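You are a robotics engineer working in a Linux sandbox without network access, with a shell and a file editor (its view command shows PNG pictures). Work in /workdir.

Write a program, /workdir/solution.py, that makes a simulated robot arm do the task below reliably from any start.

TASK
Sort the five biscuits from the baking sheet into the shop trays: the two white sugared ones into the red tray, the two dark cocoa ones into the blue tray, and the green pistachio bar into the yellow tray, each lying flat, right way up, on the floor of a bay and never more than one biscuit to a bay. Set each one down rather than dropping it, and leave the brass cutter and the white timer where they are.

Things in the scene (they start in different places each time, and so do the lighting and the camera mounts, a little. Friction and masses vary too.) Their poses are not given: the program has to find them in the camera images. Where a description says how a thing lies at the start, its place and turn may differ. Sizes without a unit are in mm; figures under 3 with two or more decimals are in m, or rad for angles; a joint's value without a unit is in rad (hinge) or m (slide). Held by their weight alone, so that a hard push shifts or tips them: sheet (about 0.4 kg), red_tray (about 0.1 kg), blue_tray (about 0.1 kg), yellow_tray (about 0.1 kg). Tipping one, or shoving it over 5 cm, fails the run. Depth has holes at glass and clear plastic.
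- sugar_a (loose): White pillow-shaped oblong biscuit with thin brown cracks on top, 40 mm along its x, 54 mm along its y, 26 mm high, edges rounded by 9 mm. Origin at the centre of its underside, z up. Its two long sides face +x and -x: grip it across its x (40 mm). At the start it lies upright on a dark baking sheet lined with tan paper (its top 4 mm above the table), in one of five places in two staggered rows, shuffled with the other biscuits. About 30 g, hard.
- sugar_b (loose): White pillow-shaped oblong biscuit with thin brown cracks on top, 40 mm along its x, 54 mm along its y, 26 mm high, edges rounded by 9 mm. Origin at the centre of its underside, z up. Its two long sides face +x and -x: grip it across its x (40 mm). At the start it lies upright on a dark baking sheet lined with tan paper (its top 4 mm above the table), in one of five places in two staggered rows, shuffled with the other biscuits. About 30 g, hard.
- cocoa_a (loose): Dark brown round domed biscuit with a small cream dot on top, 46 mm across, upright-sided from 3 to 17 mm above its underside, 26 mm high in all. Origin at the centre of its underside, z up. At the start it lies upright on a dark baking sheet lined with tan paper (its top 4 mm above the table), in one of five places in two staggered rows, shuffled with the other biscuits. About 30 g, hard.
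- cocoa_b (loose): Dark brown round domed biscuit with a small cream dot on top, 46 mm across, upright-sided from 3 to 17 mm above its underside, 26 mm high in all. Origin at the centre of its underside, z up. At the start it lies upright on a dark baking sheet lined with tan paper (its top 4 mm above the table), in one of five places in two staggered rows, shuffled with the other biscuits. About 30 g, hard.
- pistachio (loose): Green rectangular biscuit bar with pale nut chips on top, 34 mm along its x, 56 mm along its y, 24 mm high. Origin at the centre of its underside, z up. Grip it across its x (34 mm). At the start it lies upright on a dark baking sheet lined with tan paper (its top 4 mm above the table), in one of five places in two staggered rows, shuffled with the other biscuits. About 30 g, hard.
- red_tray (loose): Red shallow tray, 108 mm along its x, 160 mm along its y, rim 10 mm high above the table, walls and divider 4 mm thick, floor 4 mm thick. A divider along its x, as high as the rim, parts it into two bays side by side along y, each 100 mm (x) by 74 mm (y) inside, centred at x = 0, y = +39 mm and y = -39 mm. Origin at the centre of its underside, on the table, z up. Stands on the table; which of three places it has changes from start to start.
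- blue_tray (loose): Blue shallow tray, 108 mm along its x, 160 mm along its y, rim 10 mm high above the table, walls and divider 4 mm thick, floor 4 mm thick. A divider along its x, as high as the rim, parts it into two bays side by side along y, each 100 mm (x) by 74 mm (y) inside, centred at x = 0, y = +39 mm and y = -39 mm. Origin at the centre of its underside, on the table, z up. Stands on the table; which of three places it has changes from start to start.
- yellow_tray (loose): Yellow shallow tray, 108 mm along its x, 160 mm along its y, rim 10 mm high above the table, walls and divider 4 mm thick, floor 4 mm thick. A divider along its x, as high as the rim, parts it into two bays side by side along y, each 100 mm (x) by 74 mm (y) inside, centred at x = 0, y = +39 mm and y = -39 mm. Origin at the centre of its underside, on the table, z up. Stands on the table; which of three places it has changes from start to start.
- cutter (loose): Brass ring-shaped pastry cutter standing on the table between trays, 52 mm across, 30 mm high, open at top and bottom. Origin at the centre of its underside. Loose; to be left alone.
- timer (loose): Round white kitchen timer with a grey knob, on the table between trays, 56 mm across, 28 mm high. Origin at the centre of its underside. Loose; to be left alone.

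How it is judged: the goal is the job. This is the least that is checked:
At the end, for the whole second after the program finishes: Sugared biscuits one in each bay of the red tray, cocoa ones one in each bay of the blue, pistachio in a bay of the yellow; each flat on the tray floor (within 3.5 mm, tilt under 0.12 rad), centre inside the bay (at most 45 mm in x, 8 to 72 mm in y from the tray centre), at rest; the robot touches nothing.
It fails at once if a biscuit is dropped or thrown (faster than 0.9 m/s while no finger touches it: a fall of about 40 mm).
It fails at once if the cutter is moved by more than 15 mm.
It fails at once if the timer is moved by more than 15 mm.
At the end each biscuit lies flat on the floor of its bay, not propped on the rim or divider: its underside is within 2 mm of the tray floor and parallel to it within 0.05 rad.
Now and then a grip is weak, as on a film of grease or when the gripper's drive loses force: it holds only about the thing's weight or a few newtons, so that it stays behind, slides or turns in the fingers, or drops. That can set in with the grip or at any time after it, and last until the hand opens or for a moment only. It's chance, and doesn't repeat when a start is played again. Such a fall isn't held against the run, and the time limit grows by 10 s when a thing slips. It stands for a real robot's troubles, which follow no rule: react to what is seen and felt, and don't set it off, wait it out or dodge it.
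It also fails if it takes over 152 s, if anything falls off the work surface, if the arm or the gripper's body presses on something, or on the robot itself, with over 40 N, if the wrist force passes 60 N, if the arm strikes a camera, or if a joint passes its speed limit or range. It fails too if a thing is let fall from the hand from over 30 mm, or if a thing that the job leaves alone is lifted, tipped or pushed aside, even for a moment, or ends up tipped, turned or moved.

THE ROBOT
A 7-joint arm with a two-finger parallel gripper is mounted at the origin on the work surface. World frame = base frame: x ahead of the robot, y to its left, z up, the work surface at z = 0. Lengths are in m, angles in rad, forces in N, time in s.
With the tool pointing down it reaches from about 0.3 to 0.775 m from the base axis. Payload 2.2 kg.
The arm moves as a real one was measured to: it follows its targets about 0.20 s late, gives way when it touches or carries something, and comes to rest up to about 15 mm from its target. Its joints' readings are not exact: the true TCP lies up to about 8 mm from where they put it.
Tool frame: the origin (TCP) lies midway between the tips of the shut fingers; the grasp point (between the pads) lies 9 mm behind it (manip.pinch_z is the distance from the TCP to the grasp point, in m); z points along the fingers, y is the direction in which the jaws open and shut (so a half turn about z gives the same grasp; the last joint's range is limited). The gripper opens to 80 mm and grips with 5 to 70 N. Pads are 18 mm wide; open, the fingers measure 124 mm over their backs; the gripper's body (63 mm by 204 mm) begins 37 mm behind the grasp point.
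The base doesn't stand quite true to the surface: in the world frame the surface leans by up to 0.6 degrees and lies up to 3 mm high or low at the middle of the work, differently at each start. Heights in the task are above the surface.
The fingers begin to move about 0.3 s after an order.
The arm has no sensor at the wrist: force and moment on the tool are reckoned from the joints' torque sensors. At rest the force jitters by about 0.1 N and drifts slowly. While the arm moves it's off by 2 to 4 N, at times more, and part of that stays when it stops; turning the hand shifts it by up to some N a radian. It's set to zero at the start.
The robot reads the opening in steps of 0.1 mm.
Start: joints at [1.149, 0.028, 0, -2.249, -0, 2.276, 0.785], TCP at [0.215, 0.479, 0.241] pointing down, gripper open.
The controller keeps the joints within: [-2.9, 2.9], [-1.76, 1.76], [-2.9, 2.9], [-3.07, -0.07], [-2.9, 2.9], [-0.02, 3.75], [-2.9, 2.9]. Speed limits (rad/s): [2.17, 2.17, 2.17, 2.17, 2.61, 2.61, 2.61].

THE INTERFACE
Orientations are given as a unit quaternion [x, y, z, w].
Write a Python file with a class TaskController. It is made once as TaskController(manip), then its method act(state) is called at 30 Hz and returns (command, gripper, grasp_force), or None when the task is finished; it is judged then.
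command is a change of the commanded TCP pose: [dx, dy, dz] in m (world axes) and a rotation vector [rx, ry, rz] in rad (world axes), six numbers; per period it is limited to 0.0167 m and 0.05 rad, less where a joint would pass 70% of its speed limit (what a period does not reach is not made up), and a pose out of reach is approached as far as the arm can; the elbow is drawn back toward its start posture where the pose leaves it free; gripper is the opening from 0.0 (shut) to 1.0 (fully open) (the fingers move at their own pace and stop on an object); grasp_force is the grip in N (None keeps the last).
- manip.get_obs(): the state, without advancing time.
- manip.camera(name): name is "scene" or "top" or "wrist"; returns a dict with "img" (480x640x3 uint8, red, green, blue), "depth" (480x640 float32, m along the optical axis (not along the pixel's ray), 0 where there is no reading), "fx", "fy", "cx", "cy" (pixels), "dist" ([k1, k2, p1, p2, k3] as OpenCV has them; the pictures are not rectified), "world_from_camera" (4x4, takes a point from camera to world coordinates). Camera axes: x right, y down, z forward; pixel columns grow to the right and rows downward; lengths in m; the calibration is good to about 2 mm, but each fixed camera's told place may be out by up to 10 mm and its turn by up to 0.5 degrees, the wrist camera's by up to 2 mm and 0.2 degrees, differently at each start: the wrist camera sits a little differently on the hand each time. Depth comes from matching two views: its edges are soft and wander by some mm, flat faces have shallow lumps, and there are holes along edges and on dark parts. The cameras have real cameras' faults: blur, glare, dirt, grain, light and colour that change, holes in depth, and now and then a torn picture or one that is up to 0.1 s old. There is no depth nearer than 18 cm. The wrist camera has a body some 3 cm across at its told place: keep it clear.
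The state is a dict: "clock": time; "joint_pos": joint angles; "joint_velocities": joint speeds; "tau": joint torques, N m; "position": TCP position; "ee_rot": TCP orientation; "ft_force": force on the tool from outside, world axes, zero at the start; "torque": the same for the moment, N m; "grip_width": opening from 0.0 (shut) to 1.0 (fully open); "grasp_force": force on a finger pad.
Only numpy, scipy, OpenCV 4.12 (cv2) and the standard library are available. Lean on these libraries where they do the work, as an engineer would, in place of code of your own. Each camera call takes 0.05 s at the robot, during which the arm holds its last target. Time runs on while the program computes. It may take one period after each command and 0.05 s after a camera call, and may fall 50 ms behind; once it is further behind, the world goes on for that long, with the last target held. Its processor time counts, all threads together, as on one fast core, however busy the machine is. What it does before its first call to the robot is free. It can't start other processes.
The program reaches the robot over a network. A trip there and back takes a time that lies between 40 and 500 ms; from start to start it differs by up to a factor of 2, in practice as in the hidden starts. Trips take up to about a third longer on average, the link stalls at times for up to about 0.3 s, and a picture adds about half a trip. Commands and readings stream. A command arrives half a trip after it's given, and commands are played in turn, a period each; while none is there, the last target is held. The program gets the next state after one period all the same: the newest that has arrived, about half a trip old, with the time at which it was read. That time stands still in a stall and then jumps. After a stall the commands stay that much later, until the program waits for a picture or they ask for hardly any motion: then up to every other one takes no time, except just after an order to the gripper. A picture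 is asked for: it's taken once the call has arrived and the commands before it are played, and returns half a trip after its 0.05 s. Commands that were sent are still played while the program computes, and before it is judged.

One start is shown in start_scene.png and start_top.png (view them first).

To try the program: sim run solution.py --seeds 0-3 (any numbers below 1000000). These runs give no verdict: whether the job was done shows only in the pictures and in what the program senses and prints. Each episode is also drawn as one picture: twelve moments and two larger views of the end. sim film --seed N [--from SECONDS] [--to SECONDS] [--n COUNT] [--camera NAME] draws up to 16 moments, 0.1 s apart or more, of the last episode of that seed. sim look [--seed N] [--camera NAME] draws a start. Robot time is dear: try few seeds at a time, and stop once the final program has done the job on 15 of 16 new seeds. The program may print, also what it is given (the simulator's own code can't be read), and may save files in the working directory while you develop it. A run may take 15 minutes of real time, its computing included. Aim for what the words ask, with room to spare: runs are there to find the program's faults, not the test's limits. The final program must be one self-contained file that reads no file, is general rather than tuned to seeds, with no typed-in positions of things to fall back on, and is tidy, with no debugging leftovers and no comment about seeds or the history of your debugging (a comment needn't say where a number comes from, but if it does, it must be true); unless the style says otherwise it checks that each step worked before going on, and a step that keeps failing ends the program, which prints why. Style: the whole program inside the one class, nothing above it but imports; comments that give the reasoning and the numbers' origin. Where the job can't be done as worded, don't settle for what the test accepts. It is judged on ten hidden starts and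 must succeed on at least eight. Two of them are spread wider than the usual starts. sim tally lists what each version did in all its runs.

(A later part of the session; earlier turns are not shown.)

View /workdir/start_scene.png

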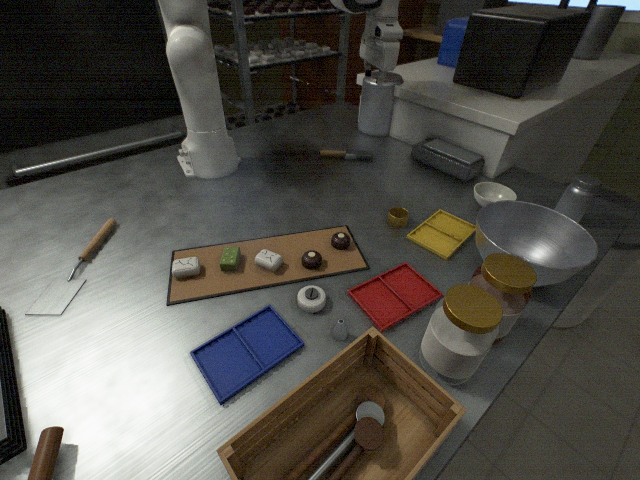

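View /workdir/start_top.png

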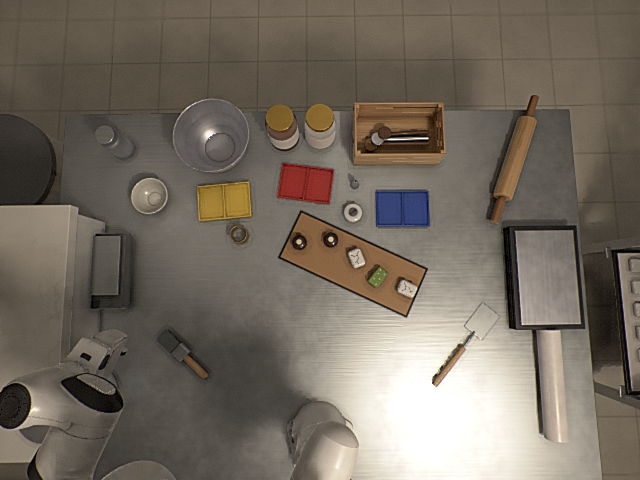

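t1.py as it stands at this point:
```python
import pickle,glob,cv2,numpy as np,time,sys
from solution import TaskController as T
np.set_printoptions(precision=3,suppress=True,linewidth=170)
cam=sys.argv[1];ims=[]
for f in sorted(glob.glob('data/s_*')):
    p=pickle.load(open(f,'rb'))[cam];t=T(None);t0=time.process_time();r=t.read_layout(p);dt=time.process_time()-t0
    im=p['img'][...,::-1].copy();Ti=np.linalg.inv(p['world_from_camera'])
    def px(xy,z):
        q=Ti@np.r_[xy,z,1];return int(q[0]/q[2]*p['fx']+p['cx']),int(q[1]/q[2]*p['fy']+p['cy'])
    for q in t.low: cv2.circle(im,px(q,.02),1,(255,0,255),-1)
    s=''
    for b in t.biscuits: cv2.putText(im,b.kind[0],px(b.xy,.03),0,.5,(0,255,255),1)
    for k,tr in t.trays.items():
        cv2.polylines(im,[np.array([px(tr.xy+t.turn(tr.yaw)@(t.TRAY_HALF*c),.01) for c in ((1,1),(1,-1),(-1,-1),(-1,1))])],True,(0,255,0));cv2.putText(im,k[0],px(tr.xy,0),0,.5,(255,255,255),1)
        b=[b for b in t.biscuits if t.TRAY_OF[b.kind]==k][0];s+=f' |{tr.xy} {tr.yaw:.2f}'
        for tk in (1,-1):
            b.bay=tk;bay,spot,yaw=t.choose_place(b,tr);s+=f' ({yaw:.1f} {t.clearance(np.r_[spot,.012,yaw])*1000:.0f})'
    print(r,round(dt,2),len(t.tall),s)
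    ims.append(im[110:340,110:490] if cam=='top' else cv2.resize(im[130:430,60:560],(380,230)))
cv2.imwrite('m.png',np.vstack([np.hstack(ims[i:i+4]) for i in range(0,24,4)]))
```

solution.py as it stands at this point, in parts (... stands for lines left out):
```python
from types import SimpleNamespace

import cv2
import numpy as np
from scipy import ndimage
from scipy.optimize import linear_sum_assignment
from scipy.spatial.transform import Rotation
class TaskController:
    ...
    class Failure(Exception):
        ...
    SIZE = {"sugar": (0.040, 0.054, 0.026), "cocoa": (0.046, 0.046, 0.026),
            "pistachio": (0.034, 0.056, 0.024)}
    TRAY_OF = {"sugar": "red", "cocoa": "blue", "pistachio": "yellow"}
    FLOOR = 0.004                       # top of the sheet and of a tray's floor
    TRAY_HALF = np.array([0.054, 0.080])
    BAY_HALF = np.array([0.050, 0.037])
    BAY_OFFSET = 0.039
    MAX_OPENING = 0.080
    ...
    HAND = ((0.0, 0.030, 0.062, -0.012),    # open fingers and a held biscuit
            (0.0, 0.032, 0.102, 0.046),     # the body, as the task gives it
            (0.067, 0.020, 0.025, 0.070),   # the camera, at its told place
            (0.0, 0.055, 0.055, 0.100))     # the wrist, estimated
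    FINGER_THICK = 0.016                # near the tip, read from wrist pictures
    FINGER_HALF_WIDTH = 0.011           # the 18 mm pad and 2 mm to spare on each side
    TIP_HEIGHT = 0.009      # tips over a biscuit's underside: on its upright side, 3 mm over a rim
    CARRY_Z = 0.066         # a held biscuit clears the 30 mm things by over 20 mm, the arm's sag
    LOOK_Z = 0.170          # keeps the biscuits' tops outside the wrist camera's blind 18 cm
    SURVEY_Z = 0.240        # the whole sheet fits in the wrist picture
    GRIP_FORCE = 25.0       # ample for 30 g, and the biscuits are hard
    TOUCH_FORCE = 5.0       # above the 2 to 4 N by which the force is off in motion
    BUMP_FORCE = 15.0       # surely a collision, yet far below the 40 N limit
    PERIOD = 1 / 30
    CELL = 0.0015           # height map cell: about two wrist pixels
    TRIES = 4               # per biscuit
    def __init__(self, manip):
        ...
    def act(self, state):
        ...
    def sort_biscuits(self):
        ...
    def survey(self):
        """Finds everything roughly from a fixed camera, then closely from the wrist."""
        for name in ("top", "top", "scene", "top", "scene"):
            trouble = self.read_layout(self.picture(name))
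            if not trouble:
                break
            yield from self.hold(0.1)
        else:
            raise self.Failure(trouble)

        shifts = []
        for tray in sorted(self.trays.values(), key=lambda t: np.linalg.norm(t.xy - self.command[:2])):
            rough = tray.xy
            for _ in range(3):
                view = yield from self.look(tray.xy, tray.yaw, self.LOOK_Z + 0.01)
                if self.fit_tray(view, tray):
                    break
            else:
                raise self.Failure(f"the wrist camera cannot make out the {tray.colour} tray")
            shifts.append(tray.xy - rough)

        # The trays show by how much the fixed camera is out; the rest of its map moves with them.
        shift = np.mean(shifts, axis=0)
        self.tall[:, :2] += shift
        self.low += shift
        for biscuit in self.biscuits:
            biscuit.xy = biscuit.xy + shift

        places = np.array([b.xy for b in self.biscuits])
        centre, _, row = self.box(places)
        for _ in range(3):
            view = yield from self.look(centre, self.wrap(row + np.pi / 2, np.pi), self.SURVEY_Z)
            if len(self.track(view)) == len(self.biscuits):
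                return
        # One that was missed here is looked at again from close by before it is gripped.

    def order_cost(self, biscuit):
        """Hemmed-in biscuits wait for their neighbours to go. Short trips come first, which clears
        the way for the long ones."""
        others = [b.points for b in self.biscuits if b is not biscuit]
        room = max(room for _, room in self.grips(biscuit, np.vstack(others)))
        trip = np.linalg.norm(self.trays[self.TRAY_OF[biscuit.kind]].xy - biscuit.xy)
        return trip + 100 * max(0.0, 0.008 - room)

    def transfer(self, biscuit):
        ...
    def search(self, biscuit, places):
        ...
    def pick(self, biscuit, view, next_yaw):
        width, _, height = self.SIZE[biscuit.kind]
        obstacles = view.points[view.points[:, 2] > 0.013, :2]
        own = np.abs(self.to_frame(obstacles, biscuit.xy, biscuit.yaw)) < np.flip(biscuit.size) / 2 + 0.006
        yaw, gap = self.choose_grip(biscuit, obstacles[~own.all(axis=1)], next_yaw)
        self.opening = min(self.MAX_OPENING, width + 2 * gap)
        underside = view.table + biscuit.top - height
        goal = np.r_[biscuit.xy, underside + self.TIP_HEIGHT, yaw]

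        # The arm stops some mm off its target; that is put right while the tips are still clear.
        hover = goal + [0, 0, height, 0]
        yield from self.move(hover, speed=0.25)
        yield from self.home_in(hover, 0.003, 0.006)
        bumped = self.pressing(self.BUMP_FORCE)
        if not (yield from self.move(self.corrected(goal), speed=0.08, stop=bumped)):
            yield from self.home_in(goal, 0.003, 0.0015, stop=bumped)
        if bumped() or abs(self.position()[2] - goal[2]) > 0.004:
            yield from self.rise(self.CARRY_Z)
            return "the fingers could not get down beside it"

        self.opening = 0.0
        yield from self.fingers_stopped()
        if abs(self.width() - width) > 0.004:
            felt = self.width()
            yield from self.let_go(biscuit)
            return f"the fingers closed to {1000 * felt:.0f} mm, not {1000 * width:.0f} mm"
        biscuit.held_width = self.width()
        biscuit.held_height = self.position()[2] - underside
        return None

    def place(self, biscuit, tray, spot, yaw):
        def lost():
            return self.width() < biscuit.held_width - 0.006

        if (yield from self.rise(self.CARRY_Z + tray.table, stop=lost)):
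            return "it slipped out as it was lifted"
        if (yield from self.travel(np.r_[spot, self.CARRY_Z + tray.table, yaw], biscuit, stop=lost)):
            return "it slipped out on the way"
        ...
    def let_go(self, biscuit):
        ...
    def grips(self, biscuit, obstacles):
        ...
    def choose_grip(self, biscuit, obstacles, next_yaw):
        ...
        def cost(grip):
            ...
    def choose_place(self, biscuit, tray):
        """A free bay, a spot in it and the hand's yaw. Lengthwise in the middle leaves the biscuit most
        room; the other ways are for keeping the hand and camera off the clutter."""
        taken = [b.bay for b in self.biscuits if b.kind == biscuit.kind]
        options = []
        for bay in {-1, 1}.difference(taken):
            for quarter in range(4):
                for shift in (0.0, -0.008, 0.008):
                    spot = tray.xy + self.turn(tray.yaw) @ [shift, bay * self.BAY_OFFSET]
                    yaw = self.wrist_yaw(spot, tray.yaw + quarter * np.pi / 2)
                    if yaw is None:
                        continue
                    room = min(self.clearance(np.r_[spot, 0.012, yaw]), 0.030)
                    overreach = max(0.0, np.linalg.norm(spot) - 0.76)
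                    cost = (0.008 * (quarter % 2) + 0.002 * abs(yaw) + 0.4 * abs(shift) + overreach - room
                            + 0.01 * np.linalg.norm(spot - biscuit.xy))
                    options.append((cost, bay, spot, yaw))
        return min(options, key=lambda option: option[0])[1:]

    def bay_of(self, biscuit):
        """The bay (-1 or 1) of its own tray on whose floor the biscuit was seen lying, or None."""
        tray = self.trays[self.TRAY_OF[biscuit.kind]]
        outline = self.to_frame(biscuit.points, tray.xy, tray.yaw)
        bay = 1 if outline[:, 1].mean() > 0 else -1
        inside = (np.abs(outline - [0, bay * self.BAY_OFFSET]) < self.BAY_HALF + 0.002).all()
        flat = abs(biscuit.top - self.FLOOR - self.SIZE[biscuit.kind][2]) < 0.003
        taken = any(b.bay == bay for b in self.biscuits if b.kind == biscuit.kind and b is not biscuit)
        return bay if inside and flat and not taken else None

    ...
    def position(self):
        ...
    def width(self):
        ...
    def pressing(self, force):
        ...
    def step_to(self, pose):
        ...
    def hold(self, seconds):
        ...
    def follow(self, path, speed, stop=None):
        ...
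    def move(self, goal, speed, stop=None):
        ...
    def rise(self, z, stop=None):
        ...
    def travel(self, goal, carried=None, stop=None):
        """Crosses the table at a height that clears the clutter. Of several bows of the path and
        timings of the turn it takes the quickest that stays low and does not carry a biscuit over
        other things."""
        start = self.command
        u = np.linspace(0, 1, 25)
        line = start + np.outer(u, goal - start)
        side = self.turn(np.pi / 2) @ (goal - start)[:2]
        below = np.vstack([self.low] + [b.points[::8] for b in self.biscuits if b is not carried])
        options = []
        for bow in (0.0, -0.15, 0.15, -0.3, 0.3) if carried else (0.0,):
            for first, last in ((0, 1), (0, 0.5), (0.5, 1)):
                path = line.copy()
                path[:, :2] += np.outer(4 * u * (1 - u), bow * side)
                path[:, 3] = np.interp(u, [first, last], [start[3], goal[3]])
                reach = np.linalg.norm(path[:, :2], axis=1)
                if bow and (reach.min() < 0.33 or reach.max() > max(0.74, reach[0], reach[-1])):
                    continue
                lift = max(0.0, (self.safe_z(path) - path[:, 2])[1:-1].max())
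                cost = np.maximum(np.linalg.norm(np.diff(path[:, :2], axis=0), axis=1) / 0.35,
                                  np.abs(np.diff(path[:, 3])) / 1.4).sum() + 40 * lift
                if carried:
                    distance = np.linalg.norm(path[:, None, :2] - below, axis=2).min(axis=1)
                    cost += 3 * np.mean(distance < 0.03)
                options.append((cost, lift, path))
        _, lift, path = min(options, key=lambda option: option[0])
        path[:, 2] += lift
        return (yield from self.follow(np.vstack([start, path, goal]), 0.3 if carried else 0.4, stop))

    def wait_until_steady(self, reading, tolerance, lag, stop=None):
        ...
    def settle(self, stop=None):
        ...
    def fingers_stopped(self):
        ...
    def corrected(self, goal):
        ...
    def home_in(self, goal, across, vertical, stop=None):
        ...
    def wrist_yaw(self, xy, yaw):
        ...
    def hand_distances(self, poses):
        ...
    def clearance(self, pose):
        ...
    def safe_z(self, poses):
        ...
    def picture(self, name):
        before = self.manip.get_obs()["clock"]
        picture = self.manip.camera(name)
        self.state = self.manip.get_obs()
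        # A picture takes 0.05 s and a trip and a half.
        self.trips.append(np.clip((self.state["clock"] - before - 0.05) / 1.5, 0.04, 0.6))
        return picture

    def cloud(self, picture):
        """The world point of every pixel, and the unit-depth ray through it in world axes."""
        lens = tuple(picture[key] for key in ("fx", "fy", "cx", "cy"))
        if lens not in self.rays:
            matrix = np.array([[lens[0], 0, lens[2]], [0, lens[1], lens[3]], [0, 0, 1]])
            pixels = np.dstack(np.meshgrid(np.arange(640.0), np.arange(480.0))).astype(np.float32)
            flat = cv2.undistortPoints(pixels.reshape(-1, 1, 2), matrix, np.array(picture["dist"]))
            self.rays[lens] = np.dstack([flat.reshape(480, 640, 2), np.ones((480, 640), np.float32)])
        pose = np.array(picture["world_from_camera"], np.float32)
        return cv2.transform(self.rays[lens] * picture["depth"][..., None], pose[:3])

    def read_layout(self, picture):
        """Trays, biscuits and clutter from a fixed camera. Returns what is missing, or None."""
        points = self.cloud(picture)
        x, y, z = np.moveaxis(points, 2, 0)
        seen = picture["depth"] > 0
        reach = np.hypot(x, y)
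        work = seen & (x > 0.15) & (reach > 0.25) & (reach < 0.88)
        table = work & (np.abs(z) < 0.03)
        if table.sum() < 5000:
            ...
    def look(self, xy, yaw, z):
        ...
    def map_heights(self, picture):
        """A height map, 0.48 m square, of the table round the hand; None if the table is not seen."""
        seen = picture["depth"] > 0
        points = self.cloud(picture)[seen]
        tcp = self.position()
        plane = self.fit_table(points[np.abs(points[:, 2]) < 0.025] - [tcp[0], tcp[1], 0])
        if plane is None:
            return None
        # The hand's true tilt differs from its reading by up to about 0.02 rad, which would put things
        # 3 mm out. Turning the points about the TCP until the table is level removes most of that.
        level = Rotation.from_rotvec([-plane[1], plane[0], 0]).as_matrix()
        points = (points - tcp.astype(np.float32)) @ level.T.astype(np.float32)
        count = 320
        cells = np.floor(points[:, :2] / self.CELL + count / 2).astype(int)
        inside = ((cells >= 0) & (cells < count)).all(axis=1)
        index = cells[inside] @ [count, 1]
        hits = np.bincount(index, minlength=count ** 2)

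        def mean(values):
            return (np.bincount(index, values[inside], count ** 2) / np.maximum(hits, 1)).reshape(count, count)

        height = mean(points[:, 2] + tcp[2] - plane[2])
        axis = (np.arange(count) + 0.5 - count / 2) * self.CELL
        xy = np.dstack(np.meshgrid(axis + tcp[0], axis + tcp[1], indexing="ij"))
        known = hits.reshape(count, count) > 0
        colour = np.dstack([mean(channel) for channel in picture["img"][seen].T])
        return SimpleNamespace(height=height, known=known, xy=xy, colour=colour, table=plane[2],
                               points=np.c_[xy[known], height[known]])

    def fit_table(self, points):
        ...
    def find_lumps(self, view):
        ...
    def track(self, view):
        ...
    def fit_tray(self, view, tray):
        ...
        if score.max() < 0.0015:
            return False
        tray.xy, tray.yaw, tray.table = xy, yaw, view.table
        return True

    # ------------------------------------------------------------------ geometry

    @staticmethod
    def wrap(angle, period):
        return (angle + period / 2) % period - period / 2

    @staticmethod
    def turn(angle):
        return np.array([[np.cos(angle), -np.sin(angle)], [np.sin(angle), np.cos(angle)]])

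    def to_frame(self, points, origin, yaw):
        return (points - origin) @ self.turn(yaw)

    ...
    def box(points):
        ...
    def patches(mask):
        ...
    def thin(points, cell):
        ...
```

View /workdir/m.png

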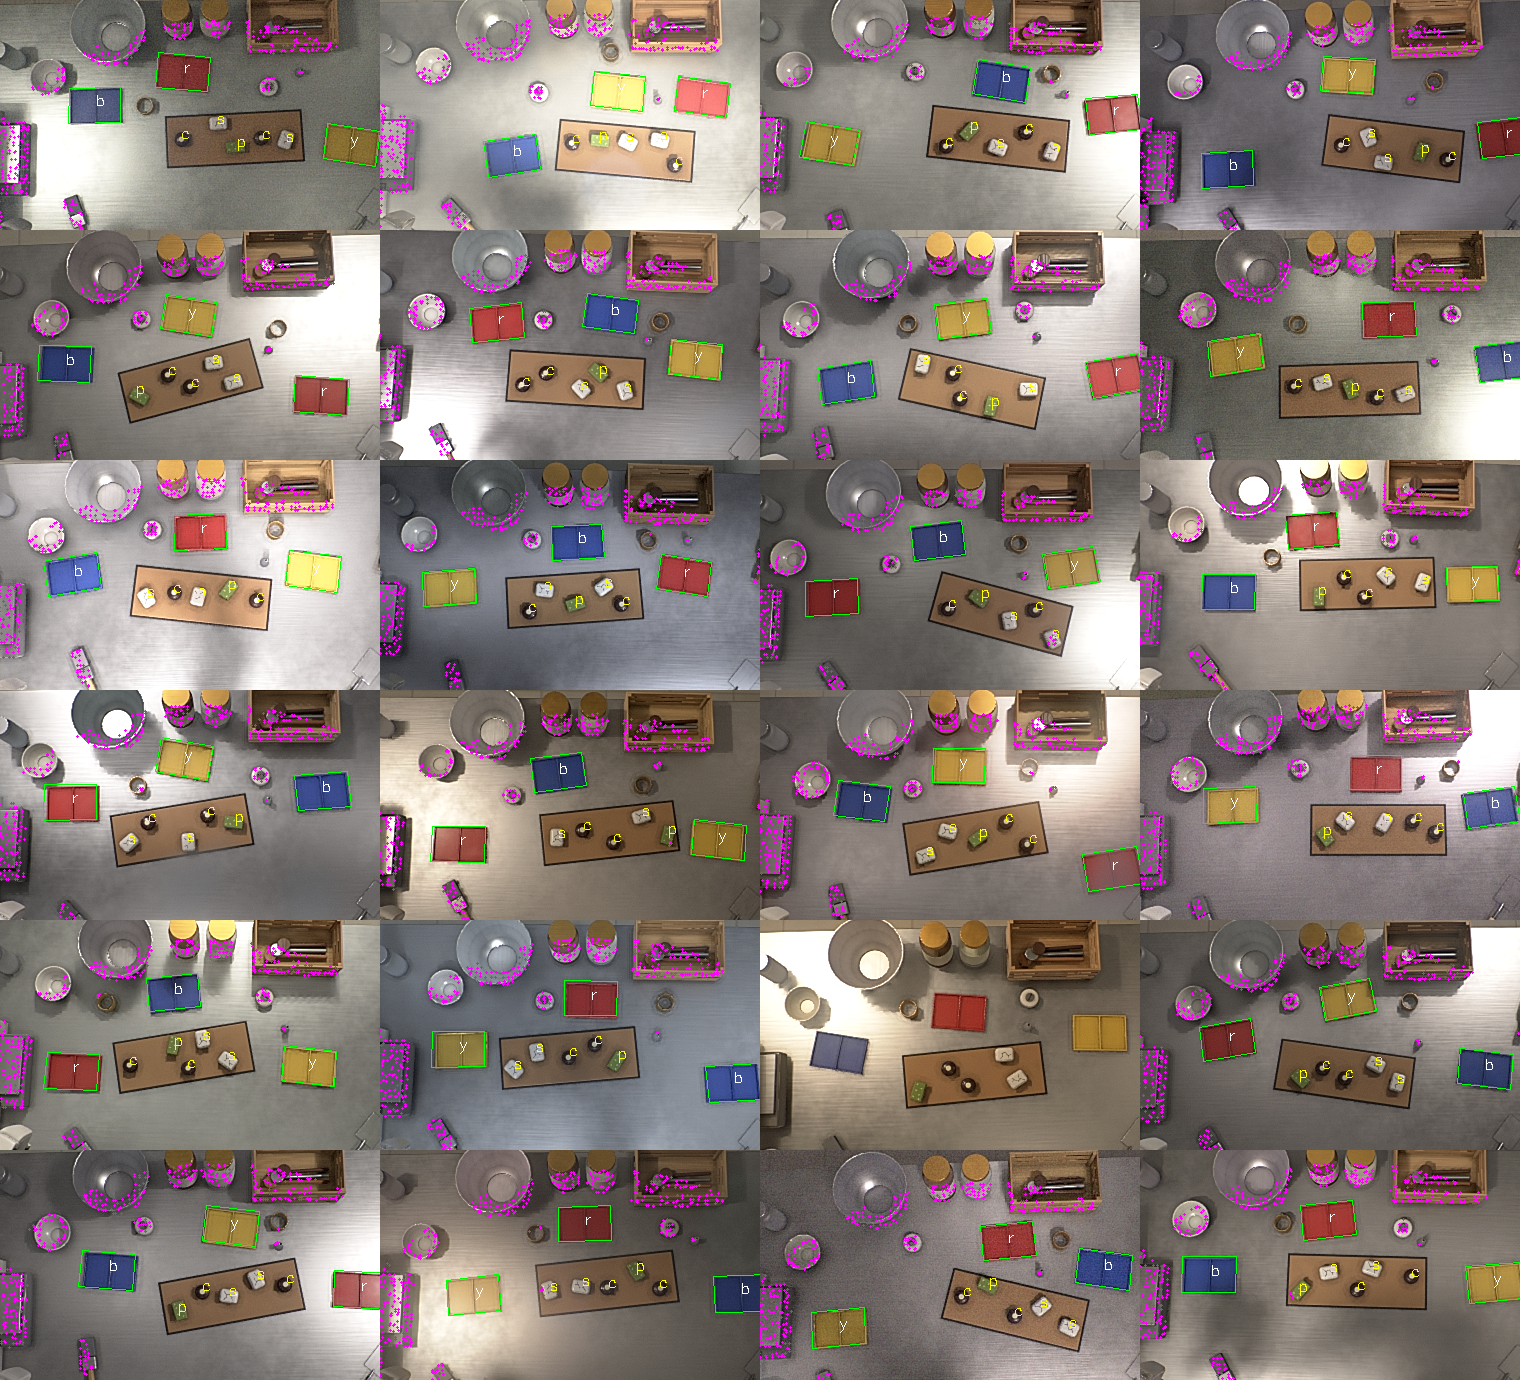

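```bash
cd /workdir; cat > t2.py <<'E'
import pickle,glob,cv2,numpy as np
fs=sorted(glob.glob('data/s_*'))
ims=[pickle.load(open(f,'rb'))['scene']['img'][130:430,60:560,::-1] for f in fs[:8]+fs[17:21]]
cv2.imwrite('m.png',np.vstack([np.hstack(ims[i:i+3]) for i in range(0,12,3)]))
E
python3 t2.py
```

View /workdir/m.png

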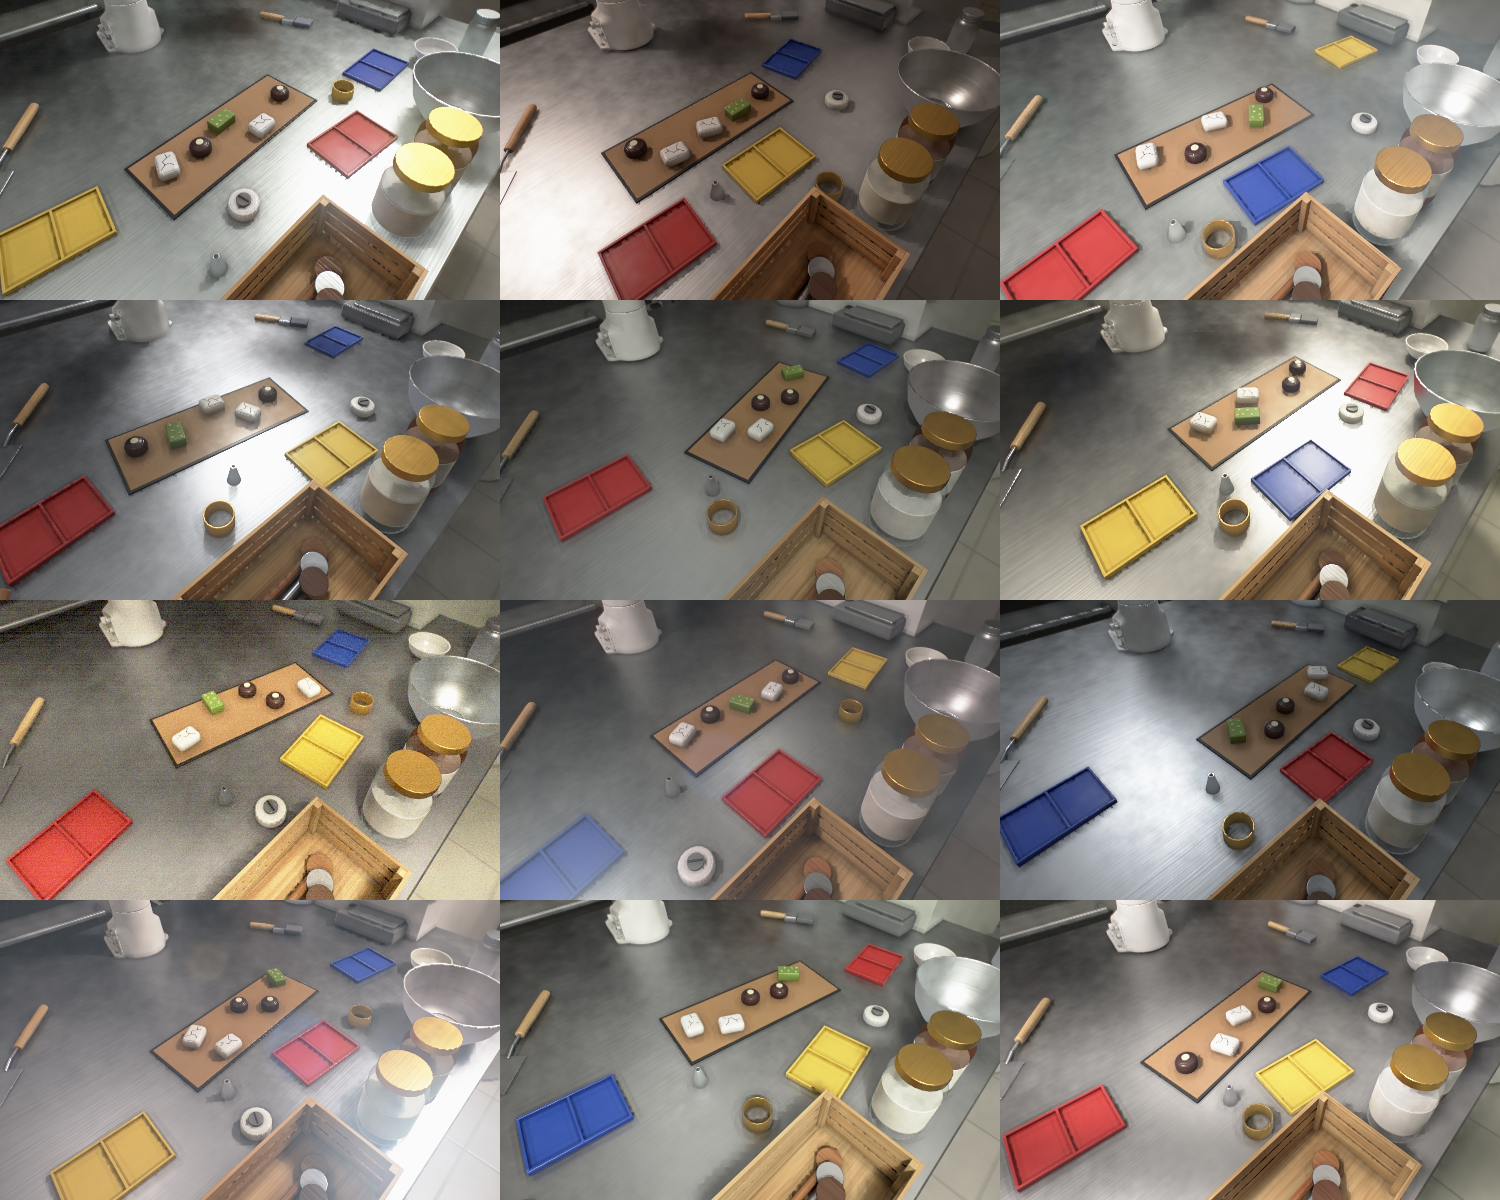

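```bash
cd /workdir; cat > ed.py <<'E'
import re
s=open('solution.py').read()
def between(a,b,new):
    global s
    i=s.index(a); j=s.index(b,i); s=s[:i]+new+s[j:]
def rep(a,b):
    global s
    assert s.count(a)==1,(s.count(a),a); s=s.replace(a,b)
def save(): open('solution.py','w').write(s)
E
cat > e1.py <<'E'
from ed import *
between('    def read_layout','    def look(', '''    def read_layout(self, name):
        """Takes from a fixed camera whatever is still missing. Returns what is missing after that."""
        view = self.fixed_view(self.picture(name))
        if view:
            if name == "top" and not len(self.tall):
                # What is over 0.23 m is the arm itself, whose soft edges smear down to the table.
                arm = ndimage.maximum_filter(view.height, 11) > 0.23
                solid = view.ahead & ~arm & (view.height > 0.04)
                self.tall = self.thin(np.c_[view.xy[solid], view.height[solid]], 0.008)
            for colour in self.TRAY_OF.values():
                if colour not in self.trays and (tray := self.find_tray(view, colour)):
                    tray.camera = name
                    self.trays[colour] = tray
            self.biscuits = self.biscuits or self.find_biscuits(view)
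        missing = [f"the {colour} tray" for colour in self.TRAY_OF.values() if colour not in self.trays]
        return missing + ["the five biscuits"] * (not self.biscuits) + ["the clutter"] * (not len(self.tall))

    def fixed_view(self, picture):
        """Place, height and tints of each pixel of a fixed camera; None if it shows no table."""
        points = self.cloud(picture, picture["depth"])
        x, y, z = np.moveaxis(points, 2, 0)
        reach = np.hypot(x, y)
        ahead = (picture["depth"] > 0) & (x > 0.15) & (reach > 0.25) & (reach < 1.0)
        table = ahead & (reach < 0.88) & (np.abs(z) < 0.03)
        if table.sum() < 5000:
            return None
        sample = points[table][::20]
        design = np.c_[sample[:, :2], np.ones(len(sample))]
        good = np.ones(len(sample), bool)
        for limit in (0.012, 0.008, 0.005, 0.005):
            plane = np.linalg.lstsq(design[good], sample[good, 2], rcond=None)[0]
            good = np.abs(design @ plane - sample[:, 2]) < limit
        plane = plane.astype(np.float32)
        height = np.where(picture["depth"] > 0, z - plane[0] * x - plane[1] * y - plane[2], 0)
        # Flat things are placed by where each ray meets the table, which is free of the depth's noise.
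        eye = np.array(picture["world_from_camera"], np.float32)[:3, 3]
        stretch = (eye[2] - plane[2] - 0.007) / np.maximum(eye[2] - plane[2] - height, 0.01)
        ground = eye[:2] + (points[..., :2] - eye[:2]) * stretch[..., None]

        # The steel table is grey, which gives the colour of the light. Clipped glare has no colour.
        image = cv2.GaussianBlur(picture["img"].astype(np.float32), (0, 0), 1.0)
        glare = image.min(axis=2) > 215
        light = np.median(image[table & ~glare], axis=0)
        image *= light.mean() / light
        red, green, blue = np.moveaxis(image / (image.max(axis=2, keepdims=True) + 5), 2, 0)
        flat = ahead & (reach < 0.88) & (height < 0.04) & ~glare
        # Each measure is near or below zero for grey and for the trays of the other colours.
        tints = {"red": red - green - 2 * np.abs(green - blue),
                 "blue": blue - np.maximum(red, green) - 0.05,
                 "yellow": green - blue - 1.5 * np.abs(red - green),
                 "tan": np.minimum(red - green, 2.5 * (green - blue)) - 0.25 * np.abs(green - blue)}
        return SimpleNamespace(xy=points[..., :2], ground=ground, height=height, ahead=ahead, image=image,
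                               tints={name: tint * flat for name, tint in tints.items()})

    def coloured_boxes(self, view, tint):
        """Rectangles round the largest patches of a tint, at thresholds for pale to strong light."""
        kernel = np.ones((3, 3), np.uint8)
        for threshold in (0.07, 0.13, 0.035, 0.22):
            mask = view.tints[tint] > threshold
            clean = cv2.morphologyEx(mask.astype(np.uint8), cv2.MORPH_CLOSE, kernel)
            clean = cv2.morphologyEx(clean, cv2.MORPH_OPEN, kernel, iterations=2)
            _, labels, stats, _ = cv2.connectedComponentsWithStats(clean)
            for label in 1 + np.argsort(-stats[1:, cv2.CC_STAT_AREA])[:3]:
                yield self.box(view.ground[mask & (labels == label)])

    def find_tray(self, view, colour):
        for centre, size, long_way in self.coloured_boxes(view, colour):
            if np.abs(size - 2 * self.TRAY_HALF).max() < 0.025:
                return SimpleNamespace(colour=colour, xy=centre, yaw=self.wrap(long_way + np.pi / 2, np.pi))
        return None

    def find_biscuits(self, view):
        """The five highest bumps on the paper: the greenest, two dark ones and two light ones."""
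        for centre, size, long_way in self.coloured_boxes(view, "tan"):
            if not (0.11 < size[0] < 0.20 and 0.35 < size[1] < 0.50):    # it measures about 0.15 by 0.41
                continue
            on_sheet = (np.abs(self.to_frame(view.xy, centre, long_way)) < size[::-1] / 2 + 0.004).all(axis=2)
            on_sheet &= view.ahead
            bumps = cv2.GaussianBlur(np.clip(view.height, 0, 0.04), (0, 0), 2.5)[on_sheet]
            xy, height, image = view.xy[on_sheet], view.height[on_sheet], view.image[on_sheet]
            places, colours = [], []
            while len(places) < 5 and bumps.max() > 0.012:
                distance = np.linalg.norm(xy - xy[bumps.argmax()], axis=1)
                body = (distance < 0.03) & (height > 0.65 * bumps.max())
                places.append(xy[body].mean(axis=0).astype(float))
                colours.append(np.percentile(image[body], 30, axis=0))      # below the pale dots and chips
                bumps[np.linalg.norm(xy - places[-1], axis=1) < 0.045] = 0
            if len(places) < 5:
                continue
            colours = np.array(colours)
            brightness = colours.sum(axis=1)
            greenest = np.argmax((colours[:, 1] - colours[:, [0, 2]].mean(axis=1)) / brightness)
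            rest = [i for i in np.argsort(brightness) if i != greenest]
            if brightness[rest[2]] > 1.25 * brightness[rest[1]]:
                kinds = ("cocoa", "cocoa", "sugar", "sugar", "pistachio")
                return [SimpleNamespace(number=i, kind=kind, xy=places[i], yaw=0.0, points=places[i][None],
                                        bay=None, tries=0, trouble=None)
                        for i, kind in zip(rest + [greenest], kinds)]
        return []

''')
between('    @staticmethod\n    def patches','    @staticmethod\n    def thin','')
rep('''    def cloud(self, picture):
        """The world point of every pixel, and the unit-depth ray through it in world axes."""''','''    def cloud(self, picture):
        """The world point of every pixel."""''')
rep('self.cloud(picture, picture["depth"])','self.cloud(picture)')
between('        for name in ("top", "top"','        places = np.array','''        for name in ("top", "top", "scene") * 2:
            missing = self.read_layout(name)
            if not missing:
                break
            yield from self.hold(0.1)
        else:
            raise self.Failure("the fixed cameras do not show " + " or ".join(missing))

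        shifts, raised = [], []
        for tray in sorted(self.trays.values(), key=lambda t: np.linalg.norm(t.xy - self.command[:2])):
            rough = tray.xy
            for _ in range(3):
                view = yield from self.look(tray.xy, tray.yaw, self.LOOK_Z + 0.01)
                if self.fit_tray(view, tray):
                    break
            else:
                raise self.Failure(f"the wrist camera cannot make out the {tray.colour} tray")
            raised.append(view.points[view.points[:, 2] > 0.018])
            if tray.camera == "top":
                shifts.append(tray.xy - rough)

        # The trays show by how much the top camera is out; the rest of its map moves with them.
        shift = np.mean(shifts, axis=0) if shifts else np.zeros(2)
        self.tall[:, :2] += shift
        for biscuit in self.biscuits:
            biscuit.xy = biscuit.xy + shift

''')
between('        for _ in range(3):\n            view = yield from self.look(centre','    def order_cost','''        view = yield from self.look(centre, self.wrap(row + np.pi / 2, np.pi), self.SURVEY_Z)
        self.track(view)        # one that is missed here is looked at again before it is gripped

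        raised = self.thin(np.vstack(raised + [view.points[view.points[:, 2] > 0.018]]), 0.010)[:, :2]
        places = np.array([b.xy for b in self.biscuits])
        self.low = raised[np.linalg.norm(raised[:, None] - places, axis=2).min(axis=1) > 0.04]

''')
between('        options = []\n        for bay in','    def bay_of','''        options = []
        for bay, quarter, skew, shift in product({-1, 1}.difference(taken), range(4), (0.0, -0.25, 0.25),
                                                 (0.0, -0.011, 0.011)):
            spot = tray.xy + self.turn(tray.yaw) @ [shift, bay * self.BAY_OFFSET]
            yaw = self.wrist_yaw(spot, tray.yaw + quarter * np.pi / 2 + skew)
            if yaw is None or (quarter % 2 and skew):
                continue
            room = min(self.clearance(np.r_[spot, 0.012, yaw]), 0.030)
            awkward = 0.008 * (quarter % 2) + 0.02 * abs(skew) + 0.35 * abs(shift) + 0.002 * abs(yaw)
            overreach = max(0.0, np.linalg.norm(spot) - 0.76)
            cost = awkward + overreach - room + 0.01 * np.linalg.norm(spot - biscuit.xy)
            options.append((cost, bay, spot, yaw))
        return min(options, key=lambda option: option[0])[1:]

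''')
rep('from types import','from itertools import product\nfrom types import')
save()
E
python3 e1.py
sed -i 's/t=T(None);t0=time.process_time();r=t.read_layout(p)/t=T(None);t.picture=lambda n:p;t0=time.process_time();r=t.read_layout(cam)/; s/b=\[b for b in t.biscuits if t.TRAY_OF\[b.kind\]==k\]\[0\]/\n        if r: continue\n        b=[b for b in t.biscuits if t.TRAY_OF[b.kind]==k][0]/' t1.py
python3 t1.py scene | cut -c1-60; cp m.png m2.png; python3 t1.py top
cat > devtail.py <<'E'

import pickle, time as _t
Base=TaskController
class TaskController(Base):
    def __init__(s,m):
        super().__init__(m); s.log=[]; s.pics=[]; s.ev=[]; s.f=f'/workdir/data/r_{_t.time_ns()}.pkl'
    def say(s,*a): print(f"{s.state['clock']:6.1f}",*a)
    def act(s,st):
        np.set_printoptions(precision=4,suppress=True,linewidth=170)
        r=super().act(st)
        s.log.append(np.r_[st['clock'],s.command,st['position'],st['ft_force'],st['grip_width']*80,st['grasp_force'],s.opening*1000,st['joint_pos']])
        if r is None:
            pickle.dump((np.array(s.log),s.pics),open(s.f,'wb')); print(s.f, 'trip',np.median(s.trips))
        return r
    def picture(s,n):
        p=super().picture(n); s.pics.append((n,p,dict(s.state))); return p
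    def fit_tray(s,v,t):
        a=t.xy; r=super().fit_tray(v,t); VERB and s.say('tray',t.colour,r,t.xy,(t.xy-a)*1000,round(t.yaw,3),round(v.table*1000,1)); return r
    def pick(s,b,v,y):
        r=yield from super().pick(b,v,y)
        s.say('pick',b.kind,b.xy,'size',(b.size*1000).round(1),'top %.1f'%(b.top*1000),'err',((s.position()[:2]-b.xy)*1000).round(1),'h %.1f'%(getattr(b,'held_height',0)*1000),'w %.1f'%(s.width()*1000),'F %.1f'%s.state['grasp_force'],'yaw %.2f'%s.command[3]); return r
    def let_go(s,b):
        s.lg='z %.1f cmd %.1f w %.1f F %.1f'%(s.position()[2]*1000,s.command[2]*1000,s.width()*1000,s.state['grasp_force'])
        yield from super().let_go(b)
    def place(s,b,t,*a):
        r=yield from super().place(b,t,*a); s.spot=a[0]
        r or s.say('  placed',s.lg,'expect %.1f'%((t.table+.004+b.held_height)*1000),'yaw %.2f'%s.command[3]); return r
    def bay_of(s,b):
        r=super().bay_of(b); t=s.trays[s.TRAY_OF[b.kind]]
        s.say('  check',r,(s.to_frame(b.xy,t.xy,t.yaw)*1000).round(1),'top %.1f'%(b.top*1000),'yaw %.2f'%s.wrap(b.yaw-t.yaw,np.pi),(b.size*1000).round(1)); return r
VERB=True
E
cat solution.py devtail.py > dev.py; sim run dev.py --seeds 1-2
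```

```text
['the clutter'] 0.18 0 
['the clutter'] 0.2 0 
['the clutter'] 0.17 0 
['the five biscuits', 'the clutter'] 0.16 0 
['the blue tray', 'the clutter'] 0.18 0 
['the clutter'] 0.16 0 
['the clutter'] 0.17 0 
['the clutter'] 0.17 0 
['the clutter'] 0.17 0 
['the five biscuits', 'the clutter'] 0.17 0 
['the clutter'] 0.17 0 
['the clutter'] 0.16 0 
['the clutter'] 0.19 0 
['the clutter'] 0.17 0 
['the clutter'] 0.18 0 
['the clutter'] 0.16 0 
['the clutter'] 0.16 0 
['the clutter'] 0.19 0 
['the red tray', 'the clutter'] 0.16 0 
['the clutter'] 0.2 0 
['the clutter'] 0.19 0 
['the clutter'] 0.16 0 
['the clutter'] 0.2 0 
['the five biscuits', 'the clutter'] 0.16 0 
[] 0.18 3591  |[0.719 0.097] -0.11 (-0.4 34) (-0.1 14) |[0.621 0.366] 0.01 (0.0 36) (0.0 42) |[ 0.487 -0.41 ] -0.17 (1.4 59) (-0.2 1000)
[] 0.17 3662  |[ 0.614 -0.328] -0.15 (-0.1 56) (-0.1 50) |[0.435 0.251] 0.15 (0.2 1000) (0.2 1000) |[ 0.632 -0.072] -0.12 (-0.1 51) (-0.1 51)
[] 0.17 3422  |[ 0.58  -0.413] 0.10 (-1.5 57) (0.1 103) |[ 0.678 -0.077] -0.15 (3.0 65) (0.1 37) |[0.484 0.432] -0.15 (-0.2 1000) (1.4 50)
[] 0.18 3598  |[ 0.503 -0.437] 0.07 (-1.5 29) (0.1 69) |[0.436 0.403] 0.03 (0.0 1000) (1.6 84) |[0.713 0.028] -0.10 (3.0 37) (3.0 42)
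[] 0.16 3502  |[ 0.439 -0.329] -0.09 (-0.1 1000) (-0.1 1000) |[0.555 0.444] -0.05 (-0.1 53) (1.5 42) |[0.695 0.063] -0.18 (-0.2 42) (-0.2 37)
[] 0.13 3425  |[0.638 0.292] 0.14 (0.1 56) (3.3 60) |[ 0.676 -0.055] -0.11 (3.0 57) (-0.1 29) |[ 0.541 -0.316] -0.09 (-0.1 1000) (-0.1 1000)
[] 0.16 3519  |[ 0.513 -0.409] 0.18 (-1.4 52) (0.2 98) |[0.485 0.392] 0.17 (0.2 1000) (-0.1 30) |[0.682 0.048] 0.13 (0.1 36) (0.1 51)
[] 0.16 3610  |[ 0.672 -0.106] -0.00 (3.1 55) (-0.0 31) |[ 0.543 -0.445] 0.12 (-1.5 40) (0.1 65) |[0.564 0.355] 0.15 (0.1 121) (0.1 64)
[] 0.16 3425  |[0.71  0.027] 0.02 (0.0 33) (0.0 31) |[0.587 0.413] 0.14 (0.1 56) (1.7 86) |[ 0.584 -0.312] -0.16 (-0.2 1000) (-0.2 1000)
[] 0.17 3515  |[ 0.601 -0.303] -0.14 (-0.1 1000) (-0.1 1000) |[0.7   0.032] 0.08 (0.1 32) (0.1 33) |[0.546 0.42 ] 0.10 (0.1 1000) (1.7 60)
[] 0.17 3377  |[0.539 0.414] 0.06 (0.1 1000) (1.6 85) |[0.715 0.097] 0.13 (0.1 29) (0.1 32) |[ 0.632 -0.311] 0.14 (0.1 54) (0.1 56)
[] 0.17 3423  |[0.718 0.117] 0.11 (0.1 33) (0.1 32) |[0.519 0.366] 0.03 (0.0 1000) (0.0 98) |[ 0.564 -0.381] 0.05 (0.0 33) (0.0 1000)
[] 0.17 3569  |[0.574 0.425] 0.01 (0.0 125) (1.6 66) |[ 0.608 -0.336] 0.07 (0.1 69) (0.1 1000) |[0.709 0.081] -0.18 (-0.2 29) (0.1 18)
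[] 0.18 3368  |[0.463 0.402] 0.01 (0.0 1000) (0.0 30) |[0.689 0.105] 0.15 (0.1 34) (0.1 32) |[ 0.483 -0.385] -0.11 (-0.1 34) (-0.1 1000)
[] 0.18 3527  |[ 0.403 -0.402] 0.16 (-0.1 31) (0.2 1000) |[0.604 0.343] -0.12 (-0.1 49) (-0.1 51) |[0.716 0.05 ] -0.00 (3.1 29) (-0.0 28)
[] 0.17 3537  |[ 0.665 -0.083] -0.02 (3.1 67) (-0.0 46) |[ 0.549 -0.434] 0.11 (-1.5 36) (0.1 67) |[0.574 0.365] 0.01 (0.0 70) (0.0 54)
[] 0.13 3553  |[0.454 0.426] -0.02 (-0.0 1000) (1.5 61) |[0.707 0.129] 0.14 (0.1 33) (0.1 28) |[ 0.488 -0.29 ] -0.08 (-0.1 1000) (-0.1 1000)
[] 0.14 3573  |[0.689 0.023] 0.00 (0.0 31) (0.0 31) |[ 0.437 -0.404] 0.06 (-1.5 73) (0.1 107) |[0.531 0.42 ] 0.01 (0.0 1000) (1.6 74)
[] 0.17 3509  |[0.676 0.039] -0.09 (-0.1 63) (-0.1 52) |[0.559 0.405] -0.17 (-0.2 1000) (-0.4 34) |[ 0.607 -0.385] -0.02 (-0.0 35) (-0.0 1000)
[] 0.12 3486  |[0.578 0.385] 0.17 (0.2 62) (0.2 41) |[ 0.485 -0.403] -0.14 (1.4 73) (-0.1 1000) |[0.703 0.014] 0.17 (3.1 35) (0.2 28)
[] 0.15 3585  |[ 0.49  -0.427] -0.06 (1.5 44) (-0.1 76) |[0.553 0.32 ] -0.07 (-0.1 1000) (-0.1 1000) |[ 0.684 -0.048] -0.13 (3.0 53) (-0.1 32)
[] 0.19 3495  |[0.713 0.054] 0.03 (0.0 24) (0.0 28) |[ 0.5  -0.41] 0.02 (-1.5 45) (0.0 78) |[0.495 0.386] 0.09 (0.1 1000) (0.1 45)
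[] 0.17 3496  |[ 0.687 -0.102] 0.07 (3.2 45) (0.1 34) |[ 0.592 -0.385] -0.19 (-0.2 37) (-0.2 1000) |[0.438 0.409] 0.07 (0.1 1000) (1.6 70)
[] 0.19 3527  |[0.703 0.082] 0.13 (3.3 43) (0.1 35) |[0.531 0.435] 0.02 (0.0 57) (1.6 49) |[ 0.523 -0.415] 0.10 (-1.5 47) (0.1 93)
seed 1: ran (85.32 s, 1.14 s of it while the program computed)
  peaks (forces smoothed over 0.04 s; joint_speed as a share of its limit): {'wrist_N': 6.27, 'joint_speed': 0.63}
  printed:
       2.6 tray red True [0.5694 0.4289] [10. -9.] 0.208 3.8
       5.2 tray blue True [0.725  0.0226] [ 10. -10.] 0.131 2.8
       7.8 tray yellow True [ 0.4854 -0.3058] [ 10. -11.] 0.036 3.9
      16.6 pick pistachio [ 0.5219 -0.0731] size [35.1 58.6] top 28.6 err [-0.2  0.2] h 9.9 w 33.6 F 25.0 yaw -0.67
      21.9   placed z 18.8 cmd 13.7 w 33.6 F 25.0 expect 17.9 yaw 0.04
      23.8 tray yellow True [ 0.4864 -0.3058] [1. 0.] 0.036 3.9
      23.8   check 1 [-2.1 40.3] top 28.7 yaw -0.04 [34.5 55.5]
      23.8   check 1 [-2.1 40.3] top 28.7 yaw -0.04 [34.5 55.5]
      30.9 pick cocoa [0.5153 0.1783] size [42.  43.5] top 30.1 err [-0.4  0.3] h 10.0 w 44.8 F 25.0 yaw -0.52
      36.5   placed z 17.4 cmd 14.2 w 44.8 F 25.0 expect 16.8 yaw 0.13
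      38.4 tray blue True [0.726  0.0226] [1. 0.] 0.131 2.8
      38.4   check 1 [-12.9  40.2] top 30.4 yaw 1.44 [40.5 43.5]
      38.4   check 1 [-12.9  40.2] top 30.4 yaw 1.44 [40.5 43.5]
      45.1 pick cocoa [0.5195 0.2637] size [42.3 42.9] top 30.5 err [-0.2 -0.2] h 9.9 w 44.7 F 25.0 yaw 0.46
      51.7   placed z 17.5 cmd 13.7 w 44.7 F 25.0 expect 16.7 yaw 3.02
      53.6 tray blue True [0.725  0.0186] [-1. -4.] 0.131 2.7
      53.6   check -1 [  1.6 -38.1] top 30.3 yaw 1.44 [40.5 42. ]
      53.6   check -1 [  1.6 -38.1] top 30.3 yaw 1.44 [40.5 42. ]
      60.4 pick sugar [0.5403 0.0942] size [40.4 52.3] top 30.3 err [-0.4  0.3] h 10.0 w 39.7 F 24.9 yaw 1.87
      66.3   placed z 18.9 cmd 14.7 w 39.7 F 24.9 expect 17.8 yaw 0.21
      68.2 tray red True [0.5684 0.4289] [-1.  0.] 0.208 3.6
      68.2   check -1 [  1.6 -38.7] top 30.4 yaw 0.02 [39.3 52. ]
      68.2   check -1 [  1.6 -38.7] top 30.4 yaw 0.02 [39.3 52. ]
      75.5 pick sugar [0.5646 0.0054] size [40.7 54.2] top 30.2 err [-0.3 -0.1] h 10.0 w 39.7 F 24.9 yaw 1.84
      82.0   placed z 18.8 cmd 14.9 w 39.7 F 25.0 expect 17.6 yaw 1.78
      83.9 tray red True [0.5694 0.4259] [ 1. -3.] 0.208 3.9
      83.9   check 1 [-2.2 40.6] top 30.3 yaw -1.57 [39.5 52.8]
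      83.9   check 1 [-2.2 40.6] top 30.3 yaw -1.57 [39.5 52.8]
    All five biscuits seen lying in their bays at 83.9 s
    /workdir/data/r_1799220840289378114.pkl trip 0.08886666666666847
seed 2: ran (120.55 s, 1.72 s of it while the program computed)
  peaks (forces smoothed over 0.04 s; joint_speed as a share of its limit): {'wrist_N': 51.57, 'joint_speed': 0.64}
  printed:
       2.8 tray red True [0.5865 0.37  ] [-3.  3.] -0.141 6.3
       5.3 tray blue True [0.7223 0.0313] [-3. -2.] 0.156 4.5
       8.2 tray yellow True [ 0.4363 -0.4071] [-3. -6.] 0.061 0.2
      17.0 pick cocoa [0.4724 0.002 ] size [43.2 43.2] top 29.9 err [-0.2 -0.3] h 9.9 w 44.7 F 25.0 yaw 0.32
      22.7   placed z 18.8 cmd 15.8 w 44.7 F 25.0 expect 18.5 yaw 0.16
      24.7 tray blue True [0.7233 0.0323] [1. 1.] 0.156 4.7
      24.7   check 1 [-12.5  37.6] top 30.3 yaw 0.63 [42.4 42.4]
      24.7   check 1 [-12.5  37.6] top 30.3 yaw 0.63 [42.4 42.4]
      31.3 pick sugar [0.5106 0.0883] size [40.4 53.8] top 30.1 err [-0.2 -0.4] h 9.9 w 39.8 F 24.8 yaw 0.92
      37.2   placed z 21.1 cmd 16.8 w 39.8 F 24.8 expect 20.3 yaw -0.14
      39.2 tray red True [0.5855 0.37  ] [-1.  0.] -0.134 6.0
      39.2   check -1 [  2.  -41.2] top 30.2 yaw 0.02 [39.4 53.2]
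      39.2   check -1 [  2.  -41.2] top 30.2 yaw 0.02 [39.4 53.2]
      46.8 pick cocoa [ 0.5113 -0.1793] size [42.8 43.5] top 30.1 err [-0.5 -0.3] h 10.0 w 44.7 F 25.0 yaw -0.00
      53.8   placed z 21.9 cmd 17.1 w 44.3 F 25.0 expect 18.7 yaw 3.05
      55.7 tray blue True [0.7243 0.0303] [ 1. -2.] 0.156 4.3
      55.7   check -1 [ -5.  -38.3] top 30.2 yaw 1.41 [43.5 43.5]
      55.7   check -1 [ -5.  -38.3] top 30.2 yaw 1.41 [43.5 43.5]
      61.9 pick sugar [ 0.5078 -0.0934] size [40.  53.1] top 30.1 err [-0.3  0.4] h 9.9 w 39.7 F 25.0 yaw 3.04
      68.3   placed z 22.9 cmd 18.3 w 39.7 F 25.0 expect 20.0 yaw -0.13
      70.3 tray red True [0.5865 0.37  ] [1. 0.] -0.141 6.9
      70.3   check 1 [-2.9 37.4] top 30.1 yaw 0.01 [39.5 51.7]
      70.3   check 1 [-2.9 37.4] top 30.1 yaw 0.01 [39.5 51.7]
      76.6 pick pistachio [0.4557 0.1374] size [34.9 58.3] top 28.4 err [-0.3  0.1] h 9.9 w 33.6 F 25.0 yaw 0.67
      84.6   placed z 8.8 cmd 5.2 w 33.8 F 13.6 expect 14.1 yaw 0.06
      86.5 tray yellow False [ 0.4363 -0.4071] [0. 0.] 0.061 0.3
     101.7   check None [255.3 165.6] top 28.0 yaw 0.72 [50.9 52. ]
    101.7 s, pistachio: it does not lie flat in a bay
    105.6 s, pistachio: it was not where it had been seen
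    110.3 s, pistachio: it was not where it had been seen
     119.1 pick pistachio [ 0.8563 -0.1992] size [40.5 61.5] top 31.1 err [-64.9  -1.9] h 9.9 w 42.0 F 14.4 yaw -0.90
    119.1 s, pistachio: the fingers could not get down beside it
    Gave up at 119.1 s: a pistachio biscuit failed 4 times: the fingers could not get down beside it
    /workdir/data/r_1799220840225387933.pkl trip 0.11113333333333535
seed 1 drawn, picture: /workdir/pics/film_29_1.png
seed 2 drawn, picture: /workdir/pics/film_29_2.png
2 run
```

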